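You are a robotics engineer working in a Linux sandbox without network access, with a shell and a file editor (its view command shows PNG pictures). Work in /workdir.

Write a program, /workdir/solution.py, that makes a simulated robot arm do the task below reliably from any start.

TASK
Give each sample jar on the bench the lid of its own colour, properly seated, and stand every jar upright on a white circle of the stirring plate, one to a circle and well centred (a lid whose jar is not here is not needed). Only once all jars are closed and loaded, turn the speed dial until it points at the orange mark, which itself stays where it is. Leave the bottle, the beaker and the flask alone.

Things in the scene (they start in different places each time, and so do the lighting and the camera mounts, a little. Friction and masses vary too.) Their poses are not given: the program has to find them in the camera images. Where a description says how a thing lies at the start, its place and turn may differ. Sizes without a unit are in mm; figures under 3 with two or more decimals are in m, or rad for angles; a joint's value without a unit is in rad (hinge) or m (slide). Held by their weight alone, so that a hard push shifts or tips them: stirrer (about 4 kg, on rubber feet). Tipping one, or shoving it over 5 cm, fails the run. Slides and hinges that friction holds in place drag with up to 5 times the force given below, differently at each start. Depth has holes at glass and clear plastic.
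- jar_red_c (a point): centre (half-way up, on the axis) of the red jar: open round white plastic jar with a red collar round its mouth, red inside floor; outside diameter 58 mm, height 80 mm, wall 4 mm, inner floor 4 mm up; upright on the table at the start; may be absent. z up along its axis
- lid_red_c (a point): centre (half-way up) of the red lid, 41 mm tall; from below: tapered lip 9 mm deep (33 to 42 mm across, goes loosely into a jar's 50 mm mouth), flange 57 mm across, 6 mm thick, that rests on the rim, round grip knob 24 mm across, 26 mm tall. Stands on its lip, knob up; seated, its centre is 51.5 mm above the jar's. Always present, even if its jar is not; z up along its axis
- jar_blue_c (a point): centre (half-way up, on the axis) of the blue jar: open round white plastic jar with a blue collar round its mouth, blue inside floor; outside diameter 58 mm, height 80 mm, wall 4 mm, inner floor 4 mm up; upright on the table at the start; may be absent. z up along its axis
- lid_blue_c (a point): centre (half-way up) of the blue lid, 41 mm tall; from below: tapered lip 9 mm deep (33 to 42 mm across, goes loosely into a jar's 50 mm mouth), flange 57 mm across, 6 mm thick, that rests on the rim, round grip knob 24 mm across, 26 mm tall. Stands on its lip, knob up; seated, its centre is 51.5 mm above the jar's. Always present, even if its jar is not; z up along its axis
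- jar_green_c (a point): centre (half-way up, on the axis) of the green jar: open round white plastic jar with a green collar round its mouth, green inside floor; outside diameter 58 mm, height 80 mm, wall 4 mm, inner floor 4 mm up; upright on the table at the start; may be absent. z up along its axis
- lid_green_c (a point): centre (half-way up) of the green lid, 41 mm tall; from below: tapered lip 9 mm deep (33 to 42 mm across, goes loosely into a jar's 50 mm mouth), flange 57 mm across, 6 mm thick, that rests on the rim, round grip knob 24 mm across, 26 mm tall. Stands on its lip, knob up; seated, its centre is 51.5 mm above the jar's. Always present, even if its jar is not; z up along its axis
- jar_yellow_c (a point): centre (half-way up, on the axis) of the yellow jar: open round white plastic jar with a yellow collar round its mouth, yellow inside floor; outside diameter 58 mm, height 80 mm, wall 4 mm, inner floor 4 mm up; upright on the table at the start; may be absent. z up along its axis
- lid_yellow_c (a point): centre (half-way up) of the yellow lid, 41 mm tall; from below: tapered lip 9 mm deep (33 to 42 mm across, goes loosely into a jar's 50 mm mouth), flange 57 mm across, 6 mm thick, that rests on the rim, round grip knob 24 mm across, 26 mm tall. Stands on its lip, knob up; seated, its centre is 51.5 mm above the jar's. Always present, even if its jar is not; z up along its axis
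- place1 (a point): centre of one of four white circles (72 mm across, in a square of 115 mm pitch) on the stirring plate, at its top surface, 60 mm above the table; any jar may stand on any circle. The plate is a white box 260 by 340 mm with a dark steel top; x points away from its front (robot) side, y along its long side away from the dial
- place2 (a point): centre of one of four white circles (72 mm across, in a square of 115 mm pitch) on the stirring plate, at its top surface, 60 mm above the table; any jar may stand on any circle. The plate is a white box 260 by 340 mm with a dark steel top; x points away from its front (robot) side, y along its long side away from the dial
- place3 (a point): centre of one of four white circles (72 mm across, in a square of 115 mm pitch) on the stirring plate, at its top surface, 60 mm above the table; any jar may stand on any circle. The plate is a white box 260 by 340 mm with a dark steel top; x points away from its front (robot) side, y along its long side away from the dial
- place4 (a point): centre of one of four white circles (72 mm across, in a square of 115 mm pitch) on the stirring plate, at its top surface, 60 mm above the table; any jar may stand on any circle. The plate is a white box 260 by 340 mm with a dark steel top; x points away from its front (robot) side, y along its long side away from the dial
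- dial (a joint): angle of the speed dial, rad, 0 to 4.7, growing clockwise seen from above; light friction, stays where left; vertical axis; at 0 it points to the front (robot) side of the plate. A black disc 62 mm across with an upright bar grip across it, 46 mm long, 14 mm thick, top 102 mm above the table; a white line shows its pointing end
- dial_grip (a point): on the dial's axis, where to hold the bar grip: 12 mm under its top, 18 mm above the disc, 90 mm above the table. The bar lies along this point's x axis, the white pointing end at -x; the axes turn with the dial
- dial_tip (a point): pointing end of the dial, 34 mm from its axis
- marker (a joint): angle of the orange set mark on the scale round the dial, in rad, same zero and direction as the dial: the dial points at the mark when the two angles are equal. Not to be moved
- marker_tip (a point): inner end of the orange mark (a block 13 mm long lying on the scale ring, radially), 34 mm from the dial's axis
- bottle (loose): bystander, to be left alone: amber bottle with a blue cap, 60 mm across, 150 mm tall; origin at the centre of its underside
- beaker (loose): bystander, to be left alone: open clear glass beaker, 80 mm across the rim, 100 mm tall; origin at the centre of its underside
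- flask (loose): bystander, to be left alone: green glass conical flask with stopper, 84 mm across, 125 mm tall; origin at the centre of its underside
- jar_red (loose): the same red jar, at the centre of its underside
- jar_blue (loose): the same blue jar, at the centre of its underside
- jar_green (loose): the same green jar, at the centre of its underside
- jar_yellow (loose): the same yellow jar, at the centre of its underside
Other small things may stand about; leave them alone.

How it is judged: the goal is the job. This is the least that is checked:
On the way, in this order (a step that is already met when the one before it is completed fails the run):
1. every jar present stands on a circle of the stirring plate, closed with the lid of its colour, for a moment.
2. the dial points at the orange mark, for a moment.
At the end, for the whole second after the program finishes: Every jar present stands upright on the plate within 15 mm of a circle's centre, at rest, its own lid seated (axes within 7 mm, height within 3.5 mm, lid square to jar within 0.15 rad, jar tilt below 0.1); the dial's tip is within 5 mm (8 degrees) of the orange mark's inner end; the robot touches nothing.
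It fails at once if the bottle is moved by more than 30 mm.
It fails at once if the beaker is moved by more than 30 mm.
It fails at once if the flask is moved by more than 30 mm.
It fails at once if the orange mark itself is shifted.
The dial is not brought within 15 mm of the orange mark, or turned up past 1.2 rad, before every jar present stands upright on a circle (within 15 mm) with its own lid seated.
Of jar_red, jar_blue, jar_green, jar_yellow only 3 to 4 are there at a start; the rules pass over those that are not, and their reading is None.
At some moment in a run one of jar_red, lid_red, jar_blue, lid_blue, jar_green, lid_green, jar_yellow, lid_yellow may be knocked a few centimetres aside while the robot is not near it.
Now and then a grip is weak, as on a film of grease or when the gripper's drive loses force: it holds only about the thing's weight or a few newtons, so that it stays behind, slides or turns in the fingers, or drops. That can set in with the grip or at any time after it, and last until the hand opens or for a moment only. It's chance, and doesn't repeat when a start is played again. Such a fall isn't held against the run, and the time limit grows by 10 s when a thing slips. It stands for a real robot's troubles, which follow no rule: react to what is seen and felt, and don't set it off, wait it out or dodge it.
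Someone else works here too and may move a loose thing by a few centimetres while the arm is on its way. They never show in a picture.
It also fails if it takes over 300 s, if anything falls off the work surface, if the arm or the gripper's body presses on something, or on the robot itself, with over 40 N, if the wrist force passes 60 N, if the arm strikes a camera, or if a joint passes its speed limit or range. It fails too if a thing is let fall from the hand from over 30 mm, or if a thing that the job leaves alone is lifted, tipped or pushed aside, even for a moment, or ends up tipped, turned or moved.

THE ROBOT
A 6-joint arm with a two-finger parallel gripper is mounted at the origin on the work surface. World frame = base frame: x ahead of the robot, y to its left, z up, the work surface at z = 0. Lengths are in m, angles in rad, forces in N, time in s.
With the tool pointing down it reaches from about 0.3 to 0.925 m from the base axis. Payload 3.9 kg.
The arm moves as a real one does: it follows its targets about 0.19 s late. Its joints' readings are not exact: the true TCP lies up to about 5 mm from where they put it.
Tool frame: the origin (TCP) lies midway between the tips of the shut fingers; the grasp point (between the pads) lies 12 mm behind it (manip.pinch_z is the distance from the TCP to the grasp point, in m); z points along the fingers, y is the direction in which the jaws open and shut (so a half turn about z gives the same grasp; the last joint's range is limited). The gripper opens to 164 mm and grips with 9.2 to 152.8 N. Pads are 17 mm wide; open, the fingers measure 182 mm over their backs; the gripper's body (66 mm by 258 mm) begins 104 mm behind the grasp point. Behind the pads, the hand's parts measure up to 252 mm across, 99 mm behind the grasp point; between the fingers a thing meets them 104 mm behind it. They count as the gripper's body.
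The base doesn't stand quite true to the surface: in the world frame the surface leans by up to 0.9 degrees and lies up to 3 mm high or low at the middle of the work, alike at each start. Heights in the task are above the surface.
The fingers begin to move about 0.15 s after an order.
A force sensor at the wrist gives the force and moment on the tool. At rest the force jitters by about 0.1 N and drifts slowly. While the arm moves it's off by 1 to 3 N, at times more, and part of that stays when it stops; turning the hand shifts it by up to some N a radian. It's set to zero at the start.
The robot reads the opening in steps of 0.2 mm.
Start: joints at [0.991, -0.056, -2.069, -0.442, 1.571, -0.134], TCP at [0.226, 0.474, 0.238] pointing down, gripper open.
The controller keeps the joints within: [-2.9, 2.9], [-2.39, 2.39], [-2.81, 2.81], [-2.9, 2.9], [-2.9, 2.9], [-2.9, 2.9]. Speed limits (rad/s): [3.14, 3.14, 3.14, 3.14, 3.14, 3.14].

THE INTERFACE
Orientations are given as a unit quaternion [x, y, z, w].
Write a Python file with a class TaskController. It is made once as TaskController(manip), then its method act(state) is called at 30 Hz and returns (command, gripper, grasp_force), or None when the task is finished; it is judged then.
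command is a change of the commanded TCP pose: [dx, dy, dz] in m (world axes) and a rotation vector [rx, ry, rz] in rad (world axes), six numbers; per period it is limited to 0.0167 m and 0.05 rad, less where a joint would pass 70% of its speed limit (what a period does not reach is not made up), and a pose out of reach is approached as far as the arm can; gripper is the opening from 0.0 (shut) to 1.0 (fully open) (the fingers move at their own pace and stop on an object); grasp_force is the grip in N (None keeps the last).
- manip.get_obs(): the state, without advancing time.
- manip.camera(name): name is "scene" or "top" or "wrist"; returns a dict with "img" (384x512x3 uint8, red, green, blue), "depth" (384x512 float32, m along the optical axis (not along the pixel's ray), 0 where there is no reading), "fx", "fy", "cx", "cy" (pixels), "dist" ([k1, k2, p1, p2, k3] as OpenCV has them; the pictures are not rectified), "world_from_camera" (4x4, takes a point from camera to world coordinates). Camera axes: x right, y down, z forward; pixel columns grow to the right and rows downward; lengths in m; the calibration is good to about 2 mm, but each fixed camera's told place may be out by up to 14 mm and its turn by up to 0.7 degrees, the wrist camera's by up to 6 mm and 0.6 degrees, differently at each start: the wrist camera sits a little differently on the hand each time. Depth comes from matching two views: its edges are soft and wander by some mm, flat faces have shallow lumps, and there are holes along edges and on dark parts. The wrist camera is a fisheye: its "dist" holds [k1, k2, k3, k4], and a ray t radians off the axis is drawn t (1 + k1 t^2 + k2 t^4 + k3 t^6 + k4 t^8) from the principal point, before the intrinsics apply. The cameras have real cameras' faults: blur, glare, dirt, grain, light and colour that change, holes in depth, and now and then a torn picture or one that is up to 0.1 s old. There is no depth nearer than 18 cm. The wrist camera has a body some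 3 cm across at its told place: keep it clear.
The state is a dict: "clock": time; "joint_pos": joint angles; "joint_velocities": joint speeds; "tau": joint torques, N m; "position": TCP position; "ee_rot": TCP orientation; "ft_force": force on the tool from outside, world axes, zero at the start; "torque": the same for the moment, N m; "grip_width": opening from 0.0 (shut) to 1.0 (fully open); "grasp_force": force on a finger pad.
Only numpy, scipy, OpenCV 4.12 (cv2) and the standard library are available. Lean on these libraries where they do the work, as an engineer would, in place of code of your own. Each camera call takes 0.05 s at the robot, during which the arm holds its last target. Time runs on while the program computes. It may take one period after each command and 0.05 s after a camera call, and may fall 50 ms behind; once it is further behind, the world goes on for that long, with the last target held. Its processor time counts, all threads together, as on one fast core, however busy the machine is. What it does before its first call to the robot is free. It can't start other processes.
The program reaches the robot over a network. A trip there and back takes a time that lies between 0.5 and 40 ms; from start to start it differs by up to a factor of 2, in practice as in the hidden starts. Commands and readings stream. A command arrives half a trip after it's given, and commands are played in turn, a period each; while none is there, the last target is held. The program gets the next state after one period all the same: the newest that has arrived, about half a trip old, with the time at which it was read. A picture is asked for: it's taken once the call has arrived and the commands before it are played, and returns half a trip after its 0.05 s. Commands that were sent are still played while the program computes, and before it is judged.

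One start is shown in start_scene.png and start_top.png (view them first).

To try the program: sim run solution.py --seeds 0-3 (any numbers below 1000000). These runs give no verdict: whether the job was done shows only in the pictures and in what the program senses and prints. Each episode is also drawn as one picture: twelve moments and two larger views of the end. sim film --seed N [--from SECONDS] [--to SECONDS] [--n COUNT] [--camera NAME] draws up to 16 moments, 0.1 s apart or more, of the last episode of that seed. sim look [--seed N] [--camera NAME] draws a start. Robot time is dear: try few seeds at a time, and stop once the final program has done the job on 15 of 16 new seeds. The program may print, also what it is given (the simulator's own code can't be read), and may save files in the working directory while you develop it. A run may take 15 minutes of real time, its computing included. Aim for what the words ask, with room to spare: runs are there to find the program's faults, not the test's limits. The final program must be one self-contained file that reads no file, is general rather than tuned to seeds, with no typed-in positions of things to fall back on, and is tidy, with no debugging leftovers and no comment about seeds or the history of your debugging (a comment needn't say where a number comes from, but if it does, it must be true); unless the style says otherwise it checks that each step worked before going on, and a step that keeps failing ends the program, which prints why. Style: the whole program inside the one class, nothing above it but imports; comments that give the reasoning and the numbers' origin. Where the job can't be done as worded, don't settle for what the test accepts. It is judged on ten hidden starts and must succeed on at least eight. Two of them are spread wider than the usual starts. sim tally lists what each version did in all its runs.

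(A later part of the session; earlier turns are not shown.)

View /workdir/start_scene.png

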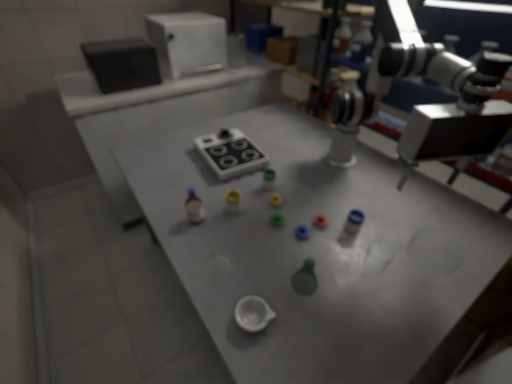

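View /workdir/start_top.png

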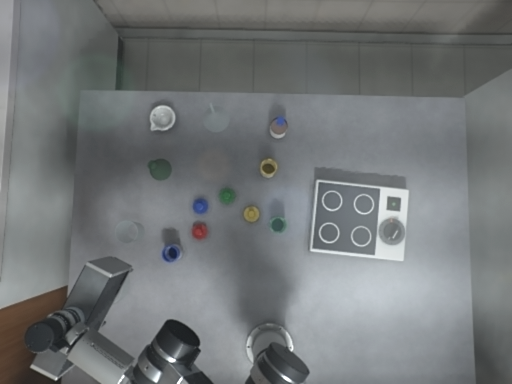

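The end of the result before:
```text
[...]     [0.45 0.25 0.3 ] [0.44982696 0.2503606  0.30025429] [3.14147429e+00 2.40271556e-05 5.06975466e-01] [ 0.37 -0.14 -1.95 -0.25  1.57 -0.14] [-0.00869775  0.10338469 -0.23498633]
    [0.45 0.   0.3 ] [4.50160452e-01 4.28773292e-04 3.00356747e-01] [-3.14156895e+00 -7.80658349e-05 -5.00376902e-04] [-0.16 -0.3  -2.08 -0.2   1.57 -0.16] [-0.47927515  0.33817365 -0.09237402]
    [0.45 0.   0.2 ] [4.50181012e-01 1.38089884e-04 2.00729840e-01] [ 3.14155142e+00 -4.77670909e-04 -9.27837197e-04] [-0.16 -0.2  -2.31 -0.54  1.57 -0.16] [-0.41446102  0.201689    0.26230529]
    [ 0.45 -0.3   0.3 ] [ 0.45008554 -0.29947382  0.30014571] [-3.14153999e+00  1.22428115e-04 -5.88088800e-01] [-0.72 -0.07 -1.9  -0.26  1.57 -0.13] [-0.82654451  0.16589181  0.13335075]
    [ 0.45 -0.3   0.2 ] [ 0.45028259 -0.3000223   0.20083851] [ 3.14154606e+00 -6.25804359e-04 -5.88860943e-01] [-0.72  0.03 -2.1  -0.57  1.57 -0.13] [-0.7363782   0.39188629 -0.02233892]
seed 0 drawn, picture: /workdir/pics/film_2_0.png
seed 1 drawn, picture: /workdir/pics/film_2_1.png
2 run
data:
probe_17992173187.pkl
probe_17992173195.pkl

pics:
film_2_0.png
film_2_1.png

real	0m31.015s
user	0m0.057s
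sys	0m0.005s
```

```bash
cd /workdir; cat > dev/v.py <<'E'
import pickle,sys,cv2,numpy as np,glob
for k,f in enumerate(sorted(glob.glob('data/probe*'))):
    o=pickle.load(open(f,'rb'))
    W=[x for x in o if x[1]=='wrist']
    ims=[x[2]['img'][...,::-1] for x in W]
    cv2.imwrite(f'pics/w{k}.png',np.vstack([np.hstack(ims[:3]),np.hstack(ims[3:6])]))
    ds=[cv2.applyColorMap(np.clip((x[2]['depth']-0.2)/0.45*255,0,255).astype('u1'),cv2.COLORMAP_TURBO) for x in W]
    cv2.imwrite(f'pics/d{k}.png',np.vstack([np.hstack(ds[:3]),np.hstack(ds[3:6])]))
    t=o[1][2]
    a=cv2.resize(t['img'][60:300,60:480,::-1],None,fx=3,fy=3,interpolation=cv2.INTER_CUBIC)
    b=cv2.resize(cv2.applyColorMap(np.clip((t['depth'][60:300,60:480]-1.1)/0.3*255,0,255).astype('u1'),cv2.COLORMAP_TURBO),None,fx=3,fy=3,interpolation=0)
    cv2.imwrite(f'pics/t{k}.png',np.vstack([a,b]))
E
python3 dev/v.py
```

View /workdir/pics/w0.png

View /workdir/pics/d0.png

View /workdir/pics/t1.png

View /workdir/pics/film_2_1.png

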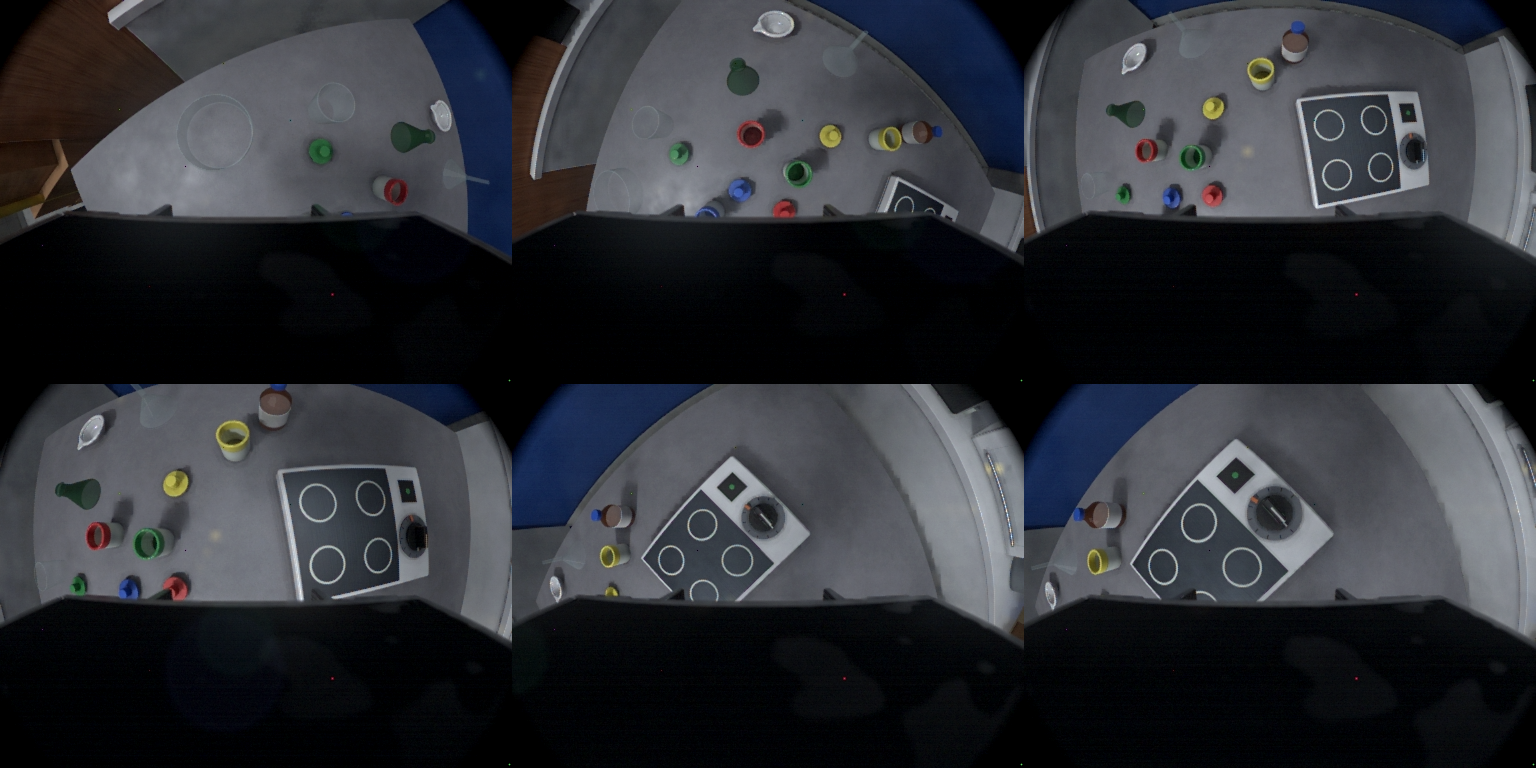

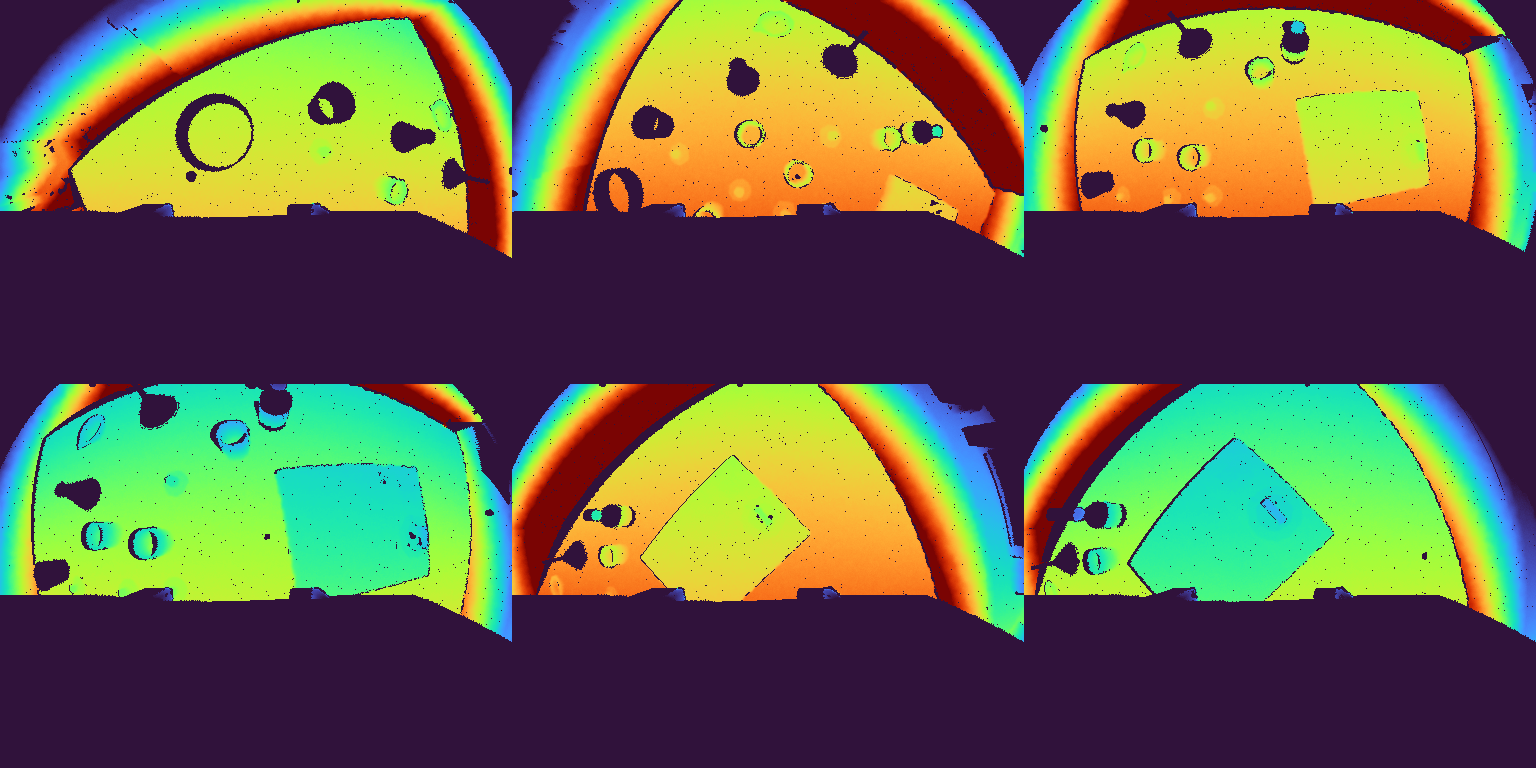

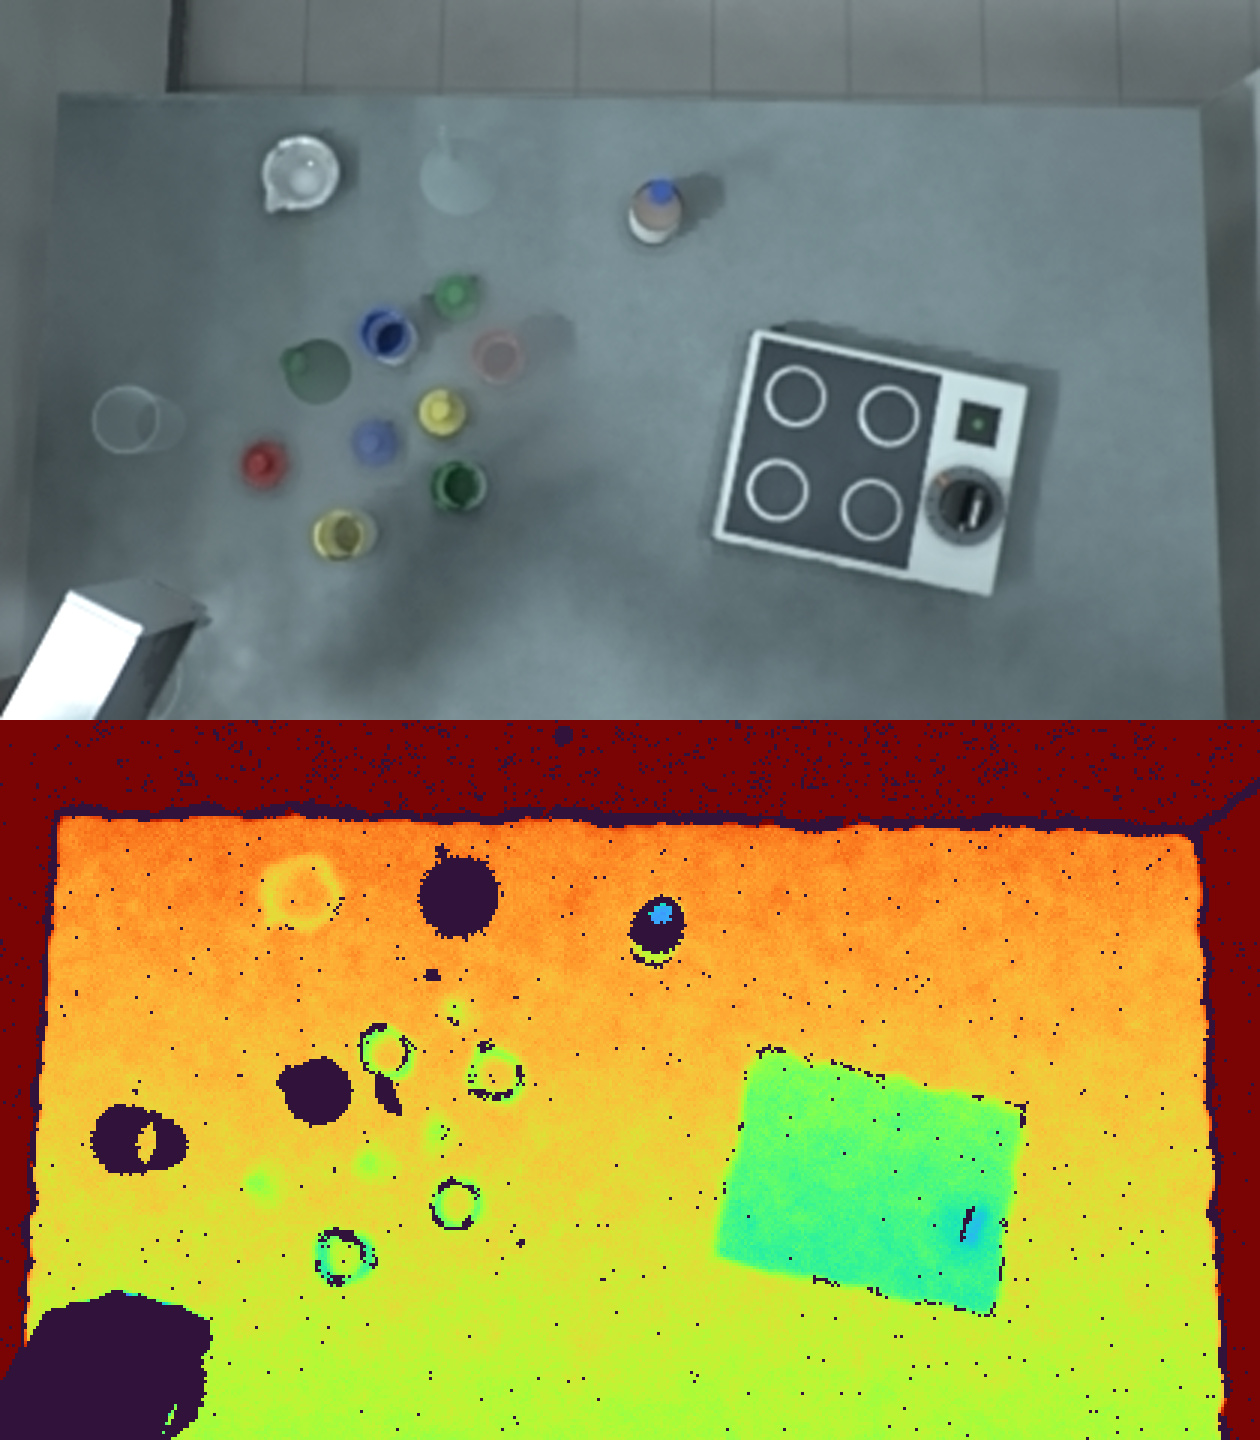

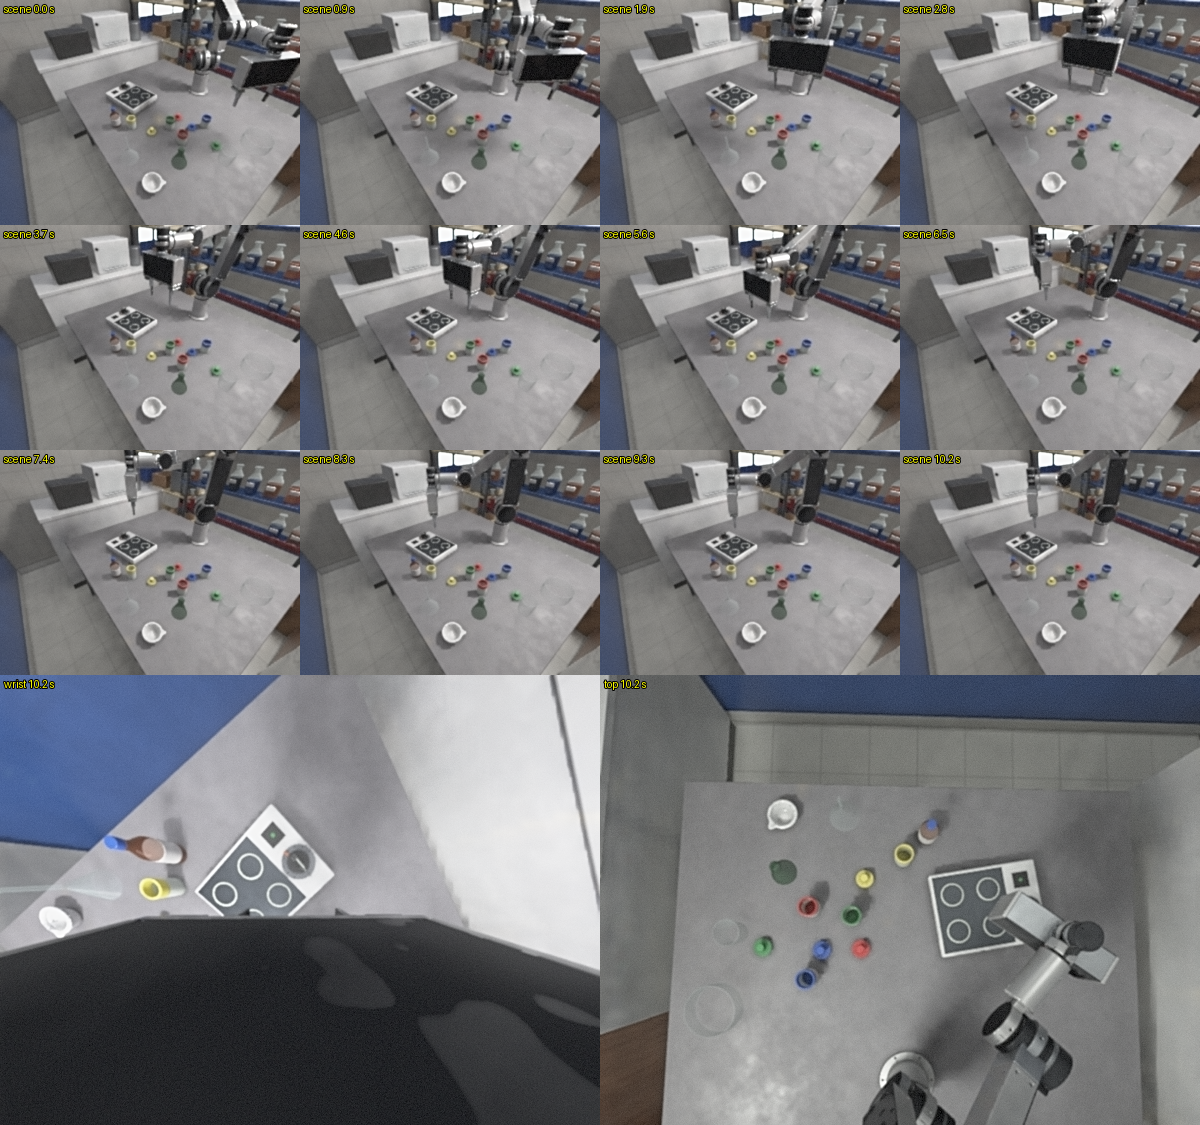

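```bash
cd /workdir; for s in 2 3 4 5 6 7 8 9 10 11 12 13; do sim look --seed $s --camera top; done; ls pics
```

```text
picture: /workdir/pics/look_1.png
picture: /workdir/pics/look_2.png
picture: /workdir/pics/look_3.png
picture: /workdir/pics/look_4.png
picture: /workdir/pics/look_5.png
picture: /workdir/pics/look_6.png
picture: /workdir/pics/look_7.png
picture: /workdir/pics/look_8.png
picture: /workdir/pics/look_9.png
picture: /workdir/pics/look_10.png
picture: /workdir/pics/look_11.png
picture: /workdir/pics/look_12.png
d0.png
d1.png
film_2_0.png
film_2_1.png
look_1.png
look_10.png
look_11.png
look_12.png
look_2.png
look_3.png
look_4.png
look_5.png
look_6.png
look_7.png
look_8.png
look_9.png
t0.png
t1.png
w0.png
w1.png
```

```bash
cd /workdir; python3 -c "
import cv2,numpy as np
I=[cv2.imread(f'pics/look_{i}.png') for i in range(1,13)];print(I[0].shape)
I=[cv2.resize(i,(512,384)) for i in I]
cv2.imwrite('pics/all.png',np.vstack([np.hstack(I[k:k+3]) for k in range(0,12,3)]))"
```

View /workdir/pics/all.png

View /workdir/pics/w1.png

```text
(384, 512, 3)
```

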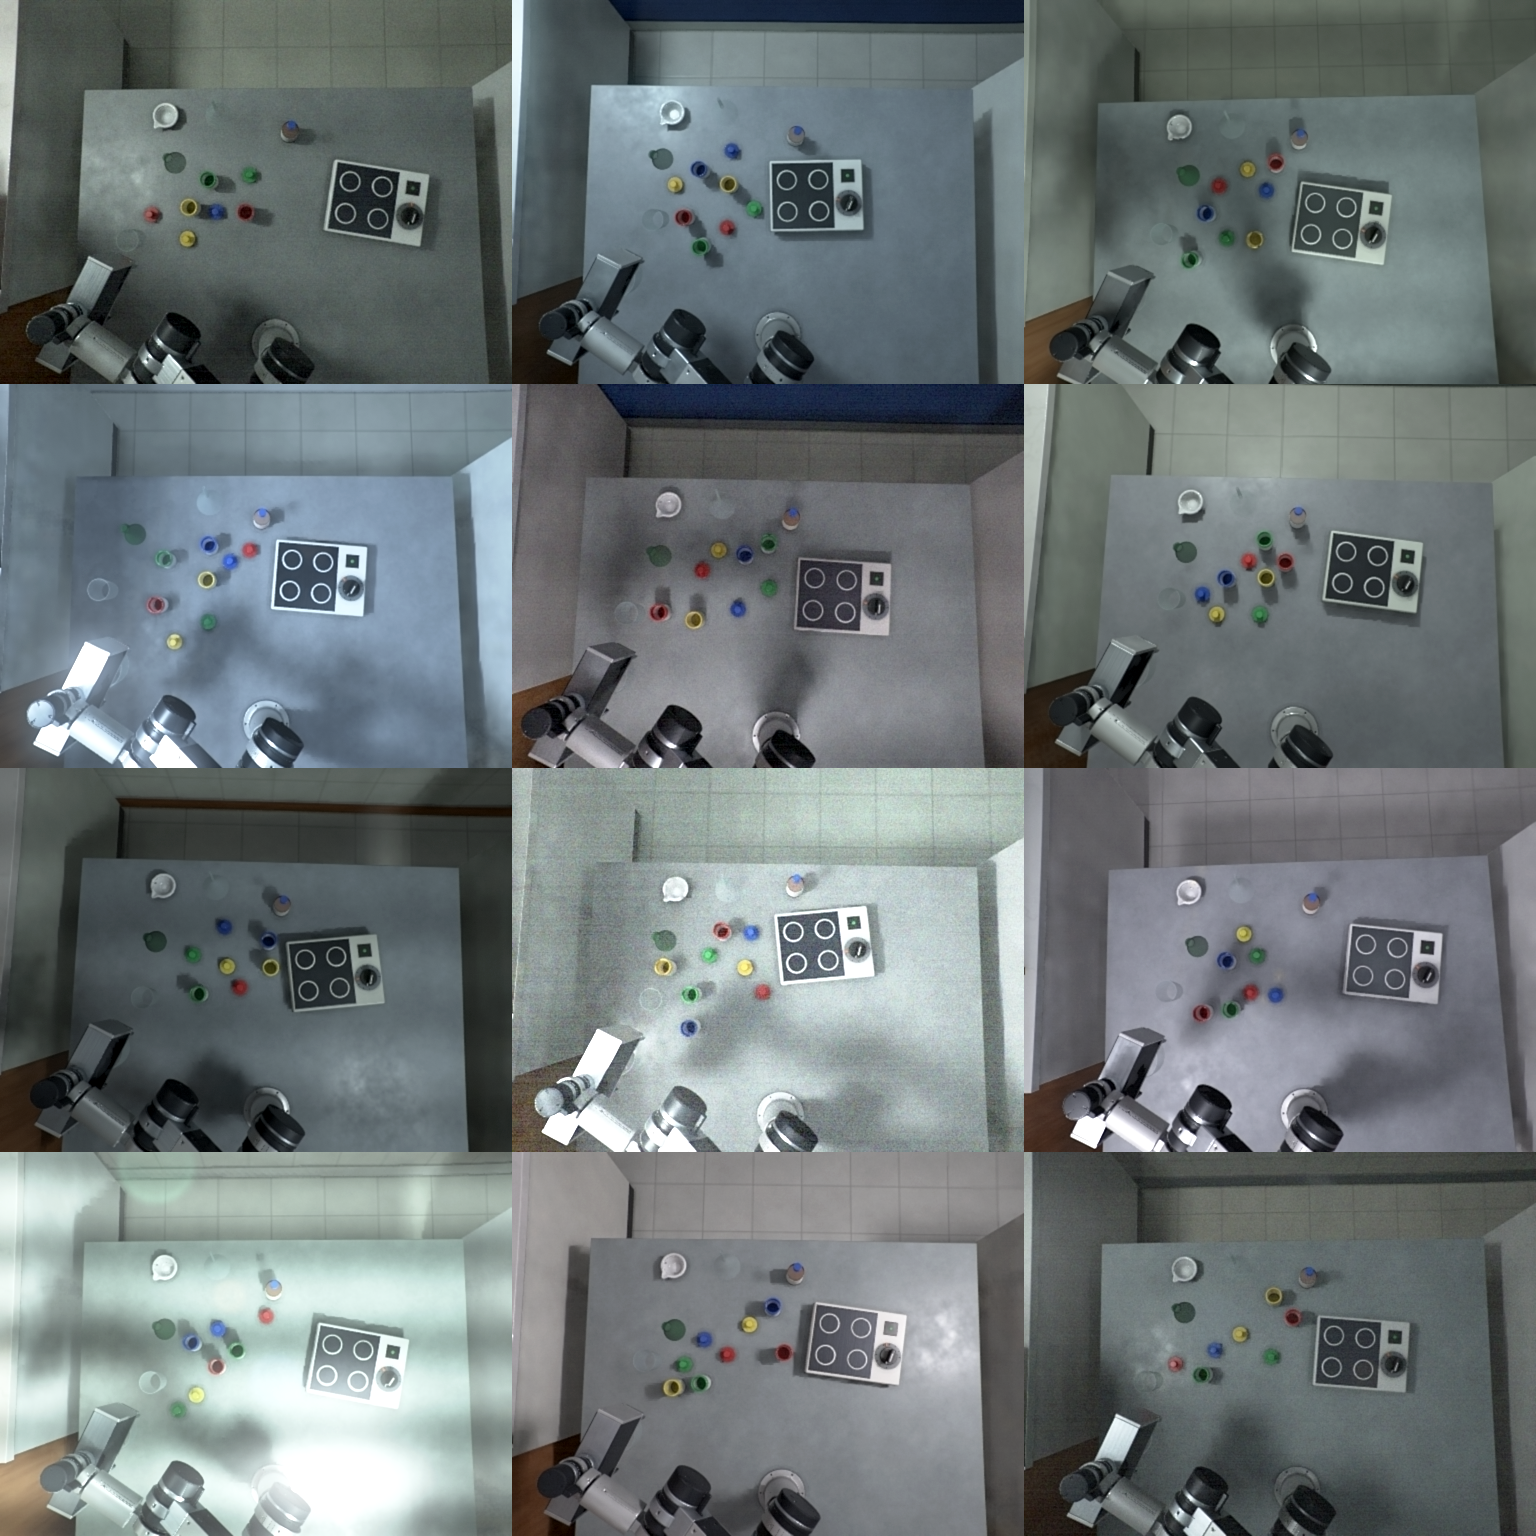

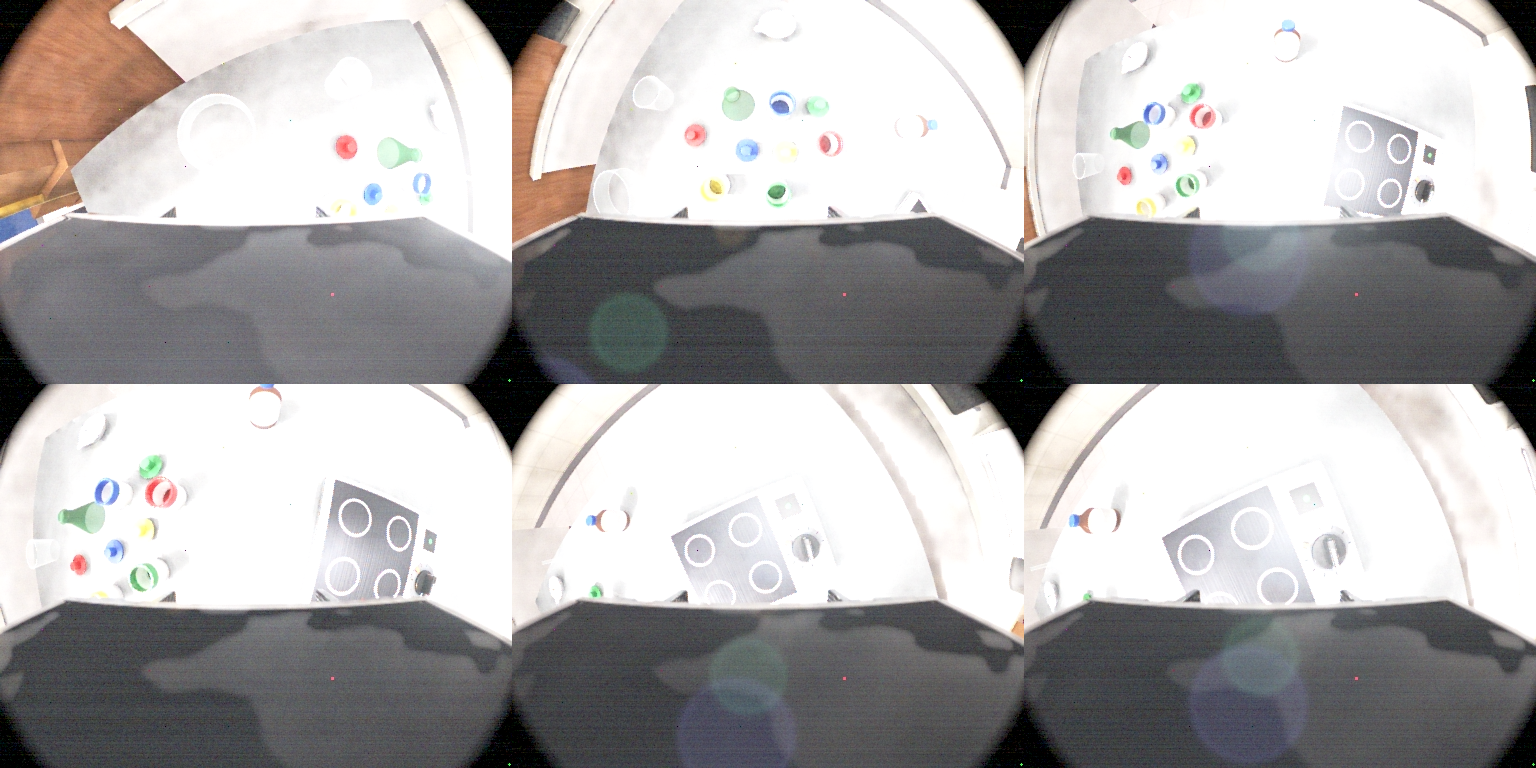

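```bash
cd /workdir; cat > dev/common.py <<'E'
import pickle,sys,cv2,numpy as np,glob
def rays(d):
    K=np.array([[d['fx'],0,d['cx']],[0,d['fy'],d['cy']],[0,0,1]])
    u,v=np.meshgrid(np.arange(512.),np.arange(384.));p=np.stack([u,v],-1).reshape(-1,1,2)
    if len(d['dist'])==4: q=cv2.fisheye.undistortPoints(p,K,np.array(d['dist']))
    else: q=cv2.undistortPoints(p,K,np.array(d['dist']))
    return np.concatenate([q.reshape(384,512,2),np.ones((384,512,1))],-1)
def cloud(d):
    T=d['world_from_camera']
    return (rays(d)*d['depth'][...,None])@T[:3,:3].T+T[:3,3]
def plane(P,z0=0):
    m=np.abs(P[:,2]-z0)<0.025
    for t in (0.012,0.006,0.004,0.004):
        A=np.c_[P[:,0]-0.5,P[:,1],np.ones(len(P))]
        c=np.linalg.lstsq(A[m],P[m,2],rcond=None)[0]; r=P[:,2]-A@c; m=np.abs(r)<t
    return c,r[m].std()
E
cat > dev/v2.py <<'E'
from common import *
for k,f in enumerate(sorted(glob.glob('data/probe*'))):
    o=pickle.load(open(f,'rb'));ims=[]
    for t,c,d,st in o:
        P=cloud(d);ok=(d['depth']>0)&(P[...,0]>0.1)&(P[...,0]<0.85)&(abs(P[...,1])<0.6)
        cf,s=plane(P[ok]);h=P[...,2]-(cf[0]*(P[...,0]-.5)+cf[1]*P[...,1]+cf[2])
        pl=h[ok&(abs(h-0.06)<0.015)]
        if c=='wrist' or t=='start':print(k,t,c,cf.round(4),round(s,4),np.median(pl).round(4))
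        if c=='wrist':
            im=cv2.applyColorMap(np.clip((h+0.01)/0.02*255,0,255).astype('u1'),cv2.COLORMAP_TURBO);im[d['depth']==0]=0;ims.append(im[:230])
    cv2.imwrite(f'pics/h{k}.png',np.vstack([np.hstack(ims[:3]),np.hstack(ims[3:6])]))
cv2.imwrite('pics/h.png',np.vstack([cv2.imread(f'pics/h{k}.png') for k in (0,1)]))
E
python3 dev/v2.py
```

View /workdir/pics/h.png

```text
0 start scene [ 0.003  -0.0001 -0.0099] 0.0019 0.0599
0 start top [-0.0014  0.0052 -0.0093] 0.0021 0.0592
0 start wrist [ 0.0009 -0.0018  0.0043] 0.0011 0.0626
0 start top [-0.0011  0.005  -0.0094] 0.0021 0.0596
0 start top [-0.001   0.0053 -0.0093] 0.0021 0.0593
0 p0 wrist [ 0.0024 -0.0023  0.0055] 0.0013 0.0593
0 p1 wrist [ 0.0034 -0.0037  0.0061] 0.0012 0.0594
0 p2 wrist [ 0.0034 -0.0039  0.0055] 0.001 0.0595
0 p3 wrist [ 0.0035 -0.0052  0.0061] 0.0012 0.0595
0 p4 wrist [ 0.0037 -0.0054  0.0055] 0.001 0.0595
1 start scene [-0.0047  0.0035  0.0073] 0.0019 0.0595
1 start top [-0.0042 -0.0044  0.0046] 0.0022 0.0592
1 start wrist [-0.0044  0.0014  0.0006] 0.0011 0.0624
1 start top [-0.0042 -0.0039  0.0047] 0.0021 0.0592
1 start top [-0.0044 -0.0043  0.0048] 0.0021 0.0594
1 p0 wrist [0.0003 0.0032 0.003 ] 0.0013 0.061
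1 p1 wrist [0.0043 0.0022 0.0052] 0.0013 0.0597
1 p2 wrist [0.004  0.0023 0.0049] 0.001 0.0598
1 p3 wrist [ 0.0075 -0.0008  0.0068] 0.0012 0.0597
1 p4 wrist [ 0.0079 -0.0009  0.0064] 0.001 0.0598
```

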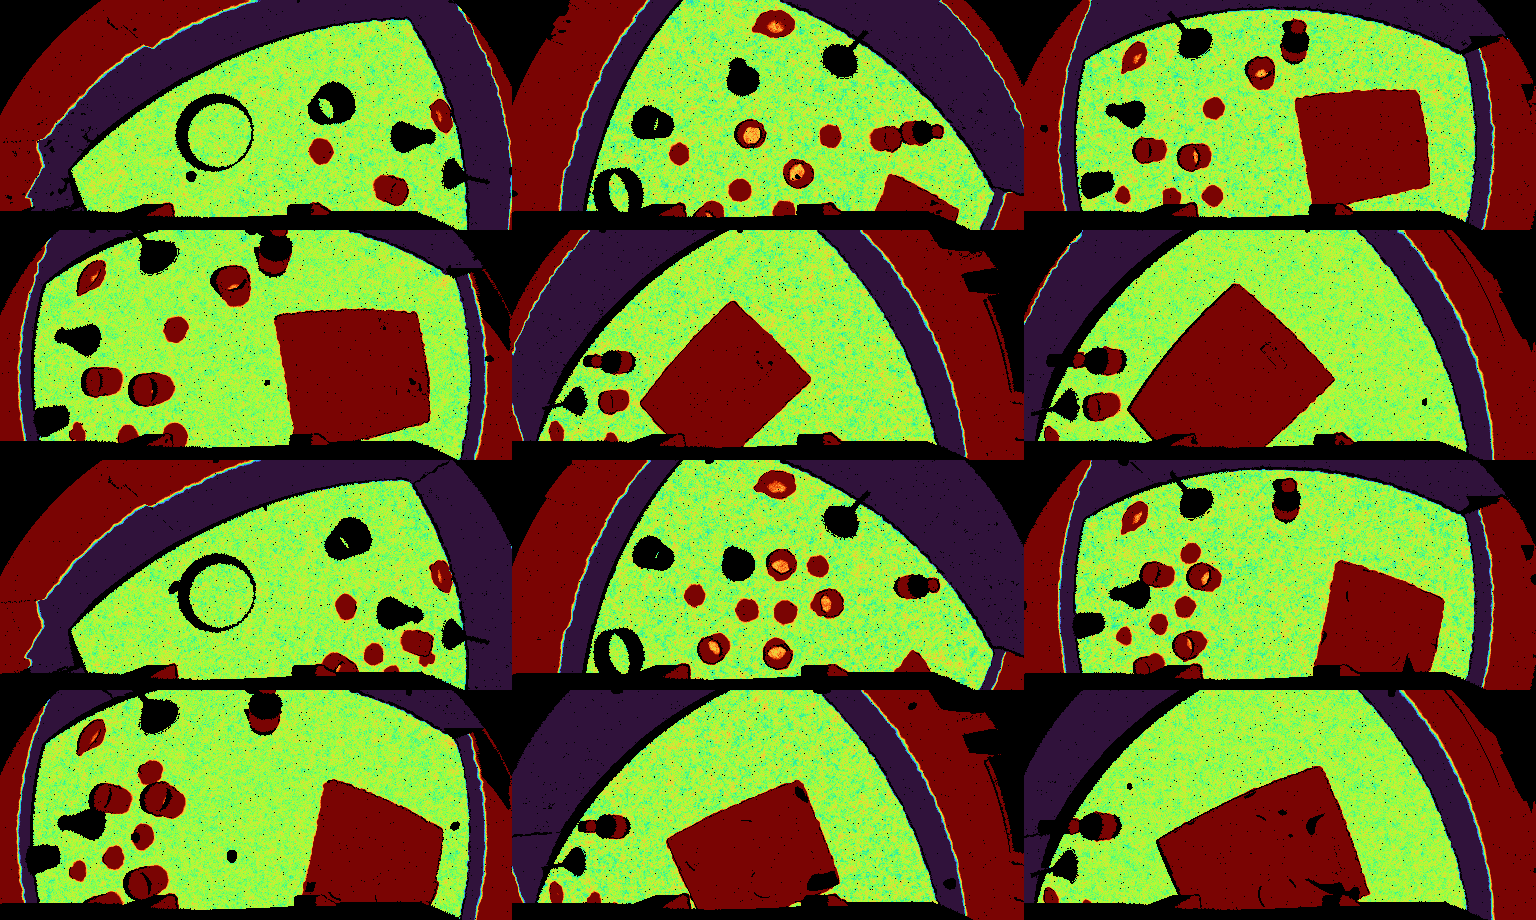

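```bash
cd /workdir; cat > dev/probe2.py <<'E'
import numpy as np, pickle, time, cv2
from scipy import ndimage as ni
from scipy.spatial.transform import Rotation as R
E
sed -n '2,$p' dev/common.py >> dev/probe2.py
cat >> dev/probe2.py <<'E'
class TaskController:
    def __init__(s, m):
        s.m=m; s.g=s.run(); s.out=[]; s.log=[]; s.o=1.0; s.f=20; s.tag=''
    def snap(s,tag,cams=('wrist',)):
        for c in cams:
            d=s.m.camera(c); s.out.append((tag,c,d,s.m.get_obs()))
        return d
    def wait(s,n):
        for i in range(n): yield np.zeros(6),s.o,s.f
    def move(s,p,yaw,v=0.3):
        p=np.array(p); r=R.from_euler('xyz',[np.pi,0,yaw])
        n=int(max(np.linalg.norm(p-s.p)/v,(r*s.r.inv()).magnitude()/0.9)*30*1.5)+2
        dp=(p-s.p); dr=(r*s.r.inv()).as_rotvec()
        for w in np.diff((1-np.cos(np.linspace(0,np.pi,n+1)))/2): yield np.r_[dp,dr]*w,s.o,s.f
        s.p=p;s.r=r
        yield from s.wait(14)
    def touch(s,lim,v=0.01):
        f0=s.st['ft_force'][2]
        while s.p[2]>lim and s.st['ft_force'][2]-f0<3:
            s.p=s.p-[0,0,v/30]; yield np.array([0,0,-v/30,0,0,0]),s.o,s.f
        print('touch',s.p,s.st['position'],s.st['ft_force'])
        yield from s.wait(12)
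    def run(s):
        s.p=np.array(s.st['position']); s.r=R.from_quat(s.st['ee_rot'])
        s.snap('start',['scene','top','wrist'])
        yield from s.move((0.40,0.2,0.33),0.3)
        d=s.snap('sv');P=cloud(d);ok=(d['depth']>0)&(P[...,0]>0.2)&(P[...,0]<0.78)&(abs(P[...,1])<0.6)
        cf,_=plane(P[ok]);h=(P[...,2]-(cf[0]*(P[...,0]-.5)+cf[1]*P[...,1]+cf[2]))*ok
        lab,n=ni.label(ni.binary_closing(h>0.01,iterations=1));lids=[];jars=[]
        for i in range(1,n+1):
            m=(lab==i)&ok
            if m.sum()<150 or m.sum()>1200: continue
            t=np.percentile(h[m],95)
            if 0.025<t<0.045: lids.append(P[m&(h>t-0.008)].mean(0))
            if 0.06<t<0.085:
                q=P[m&(h>0.04)][:,:2];c=np.linalg.lstsq(np.c_[2*q,np.ones(len(q))],(q**2).sum(1),rcond=None)[0];jars.append(c[:2])
        print(lids,jars)
        d=s.out[1][2];P=cloud(d);ok=(d['depth']>0)&(P[...,0]>0.2)&(P[...,0]<0.78)&(abs(P[...,1])<0.7)
        c2,_=plane(P[ok]);h=(P[...,2]-(c2[0]*(P[...,0]-.5)+c2[1]*P[...,1]+c2[2]))*ok
        lab,n=ni.label(ni.binary_opening(abs(h-0.06)<0.008,iterations=2));m=lab==np.argmax(np.bincount(lab.ravel())[1:])+1
        pc=P[m].mean(0);m2=ni.binary_fill_holes(m)&(h>0.085);dc=P[m2].mean(0);print(pc,dc)
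        yield from s.move((0.42,-0.15,0.33),-0.2); s.snap('sv2')
        for a in (-1.57,0,1.57):
            yield from s.move((pc[0],pc[1],0.36),a-0.4); s.snap('rot')
        yield from s.move((dc[0]-0.05,dc[1],0.15),0); s.snap('dial')
        s.o=0;yield from s.move((pc[0],pc[1]+0.04,0.085),0); yield from s.wait(15); s.snap('shut')
        s.tag='touch';yield from s.touch(0.04);s.tag=''
        s.o=0.6;yield from s.move((pc[0],pc[1]+0.04,0.2),0)
        j=min(jars,key=lambda q:np.hypot(q[0]-.5,q[1]-.15));l=min(lids,key=lambda q:np.hypot(q[0]-.5,q[1]-.15))
        yield from s.move((j[0]-0.05,j[1],0.17),0); s.snap('jar')
        yield from s.move((l[0]-0.05,l[1],0.17),0); s.snap('lid')
        s.o=0.35;yield from s.move((l[0]-0.05,l[1],0.12),0); s.snap('lid')
        yield from s.move((l[0],l[1],0.12),0)
        s.tag='grip';yield from s.move((l[0],l[1],0.024),0,0.15); s.snap('pre')
        s.o=0;yield from s.wait(35); s.snap('held')
        yield from s.move((l[0],l[1],0.15),0); s.snap('held')
        s.tag='carry';yield from s.move((j[0],j[1],0.15),0); s.snap('held')
        yield from s.move((j[0],j[1],0.11),0)
        s.tag='seat';yield from s.touch(0.08,0.015);s.snap('held')
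        s.o=0.4;yield from s.wait(20)
        yield from s.move((j[0],j[1],0.17),0)
        yield from s.move((j[0]-0.05,j[1],0.17),0); s.snap('closed')
        pickle.dump((s.out,s.log),open('data/q_%d.pkl'%(time.time()*10),'wb'))
    def act(s,st):
        s.st=st
        r=next(s.g,None); s.log.append((s.tag,st,s.p.copy()))
        return r
E
sim run dev/probe2.py --seeds 0,5,11
cat > dev/v3.py <<'E'
from common import *
for k,f in enumerate(sorted(glob.glob('data/q_*'))):
    o,log=pickle.load(open(f,'rb'));ims=[]
    for t,c,d,st in o:
        if c!='wrist' or t=='start': continue
        h=cloud(d)[...,2]
        im=cv2.applyColorMap(np.clip((h+0.01)/0.13*255,0,255).astype('u1'),cv2.COLORMAP_TURBO);im[d['depth']==0]=0
        ims.append(np.vstack([d['img'][40:230,106:406,::-1],im[40:230,106:406]]))
    while len(ims)%6: ims.append(ims[0]*0)
    cv2.imwrite(f'pics/q{k}.png',np.vstack([np.hstack(ims[i:i+6]) for i in range(0,len(ims),6)]))
E
python3 dev/v3.py
```

```text
seed 0: stopped at 14.88 s: the program stopped with an error, or used up its computing time (14.88 s, 0.08 s of it while the program computed)
  peaks (forces smoothed over 0.04 s; joint_speed as a share of its limit): {'wrist_N': 1.18, 'joint_speed': 0.29}
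  printed:
    /workdir/dev/probe2.py:59: RuntimeWarning: Mean of empty slice.
      pc=P[m].mean(0);m2=ni.binary_fill_holes(m)&(h>0.085);dc=P[m2].mean(0);print(pc,dc)
    numpy/_core/_methods.py:136: RuntimeWarning: invalid value encountered in divide
      ret = um.true_divide(
    Traceback (most recent call last):
      File "/workdir/dev/probe2.py", line 84, in act
        r=next(s.g,None); s.log.append((s.tag,st,s.p.copy()))
      File "/workdir/dev/probe2.py", line 63, in run
        yield from s.move((dc[0]-0.05,dc[1],0.15),0); s.snap('dial')
        ^^^^^^^^^^^^^^^^^^^^^^^^^^^^^^^^^^^^^^^^^^^^
      File "/workdir/dev/probe2.py", line 30, in move
        n=int(max(np.linalg.norm(p-s.p)/v,(r*s.r.inv()).magnitude()/0.9)*30*1.5)+2
          ~~~^^^^^^^^^^^^^^^^^^^^^^^^^^^^^^^^^^^^^^^^^^^^^^^^^^^^^^^^^^^^^^^^^^^
    ValueError: cannot convert float NaN to integer
    [array([0.67677984, 0.21440518, 0.04330255]), array([0.53352354, 0.23008913, 0.04356978]), array([0.46505123, 0.44725214, 0.04315839]), array([0.49272414, 0.31362824, 0.04307225])] [array([0.62114208, 0.29251086]), array([0.59749257, 0.15922646]), array([0.44128936, 0.20302899]), array([0.3812944 , 0.33634817])]
    [ 0.48037204 -0.28444629  0.06538335] [nan nan nan]
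seed 5: stopped at 14.90 s: the program stopped with an error, or used up its computing time (14.9 s, 0.08 s of it while the program computed)
  peaks (forces smoothed over 0.04 s; joint_speed as a share of its limit): {'wrist_N': 1.18, 'joint_speed': 0.3}
  printed:
    /workdir/dev/probe2.py:59: RuntimeWarning: Mean of empty slice.
      pc=P[m].mean(0);m2=ni.binary_fill_holes(m)&(h>0.085);dc=P[m2].mean(0);print(pc,dc)
    numpy/_core/_methods.py:136: RuntimeWarning: invalid value encountered in divide
      ret = um.true_divide(
    Traceback (most recent call last):
      File "/workdir/dev/probe2.py", line 84, in act
        r=next(s.g,None); s.log.append((s.tag,st,s.p.copy()))
      File "/workdir/dev/probe2.py", line 63, in run
        yield from s.move((dc[0]-0.05,dc[1],0.15),0); s.snap('dial')
        ^^^^^^^^^^^^^^^^^^^^^^^^^^^^^^^^^^^^^^^^^^^^
      File "/workdir/dev/probe2.py", line 30, in move
        n=int(max(np.linalg.norm(p-s.p)/v,(r*s.r.inv()).magnitude()/0.9)*30*1.5)+2
          ~~~^^^^^^^^^^^^^^^^^^^^^^^^^^^^^^^^^^^^^^^^^^^^^^^^^^^^^^^^^^^^^^^^^^^
    ValueError: cannot convert float NaN to integer
    [array([0.65774958, 0.05895424, 0.03663386]), array([0.61273422, 0.13549686, 0.03694459]), array([0.38666963, 0.21888336, 0.03521091]), array([0.31090841, 0.34491566, 0.03424756])] [array([0.67083002, 0.21091735]), array([0.61917006, 0.37249639]), array([0.76530571, 0.01645623]), array([0.53944267, 0.21688433]), array([0.45088465, 0.40109564])]
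    [ 0.53742423 -0.18498311  0.06170194] [nan nan nan]
seed 11: stopped at 14.92 s: the program stopped with an error, or used up its computing time (14.92 s, 0.09 s of it while the program computed)
  peaks (forces smoothed over 0.04 s; joint_speed as a share of its limit): {'wrist_N': 1.18, 'joint_speed': 0.29}
  printed:
    /workdir/dev/probe2.py:59: RuntimeWarning: Mean of empty slice.
      pc=P[m].mean(0);m2=ni.binary_fill_holes(m)&(h>0.085);dc=P[m2].mean(0);print(pc,dc)
    numpy/_core/_methods.py:136: RuntimeWarning: invalid value encountered in divide
      ret = um.true_divide(
    Traceback (most recent call last):
      File "/workdir/dev/probe2.py", line 84, in act
        r=next(s.g,None); s.log.append((s.tag,st,s.p.copy()))
      File "/workdir/dev/probe2.py", line 63, in run
        yield from s.move((dc[0]-0.05,dc[1],0.15),0); s.snap('dial')
        ^^^^^^^^^^^^^^^^^^^^^^^^^^^^^^^^^^^^^^^^^^^^
      File "/workdir/dev/probe2.py", line 30, in move
        n=int(max(np.linalg.norm(p-s.p)/v,(r*s.r.inv()).magnitude()/0.9)*30*1.5)+2
          ~~~^^^^^^^^^^^^^^^^^^^^^^^^^^^^^^^^^^^^^^^^^^^^^^^^^^^^^^^^^^^^^^^^^^^
    ValueError: cannot convert float NaN to integer
    [array([0.59333912, 0.2046962 , 0.03996655]), array([0.64312439, 0.02172268, 0.04207052]), array([0.34565904, 0.28702294, 0.03622993])] [array([ 0.73089643, -0.00528419]), array([0.54063598, 0.29562606]), array([0.50937722, 0.12949462]), array([0.45171628, 0.20399773])]
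    [ 0.44319335 -0.29127934  0.06237992] [nan nan nan]
seed 0 drawn, picture: /workdir/pics/film_5_0.png
seed 5 drawn, picture: /workdir/pics/film_5_5.png
seed 11 drawn, picture: /workdir/pics/film_5_11.png
3 run
```

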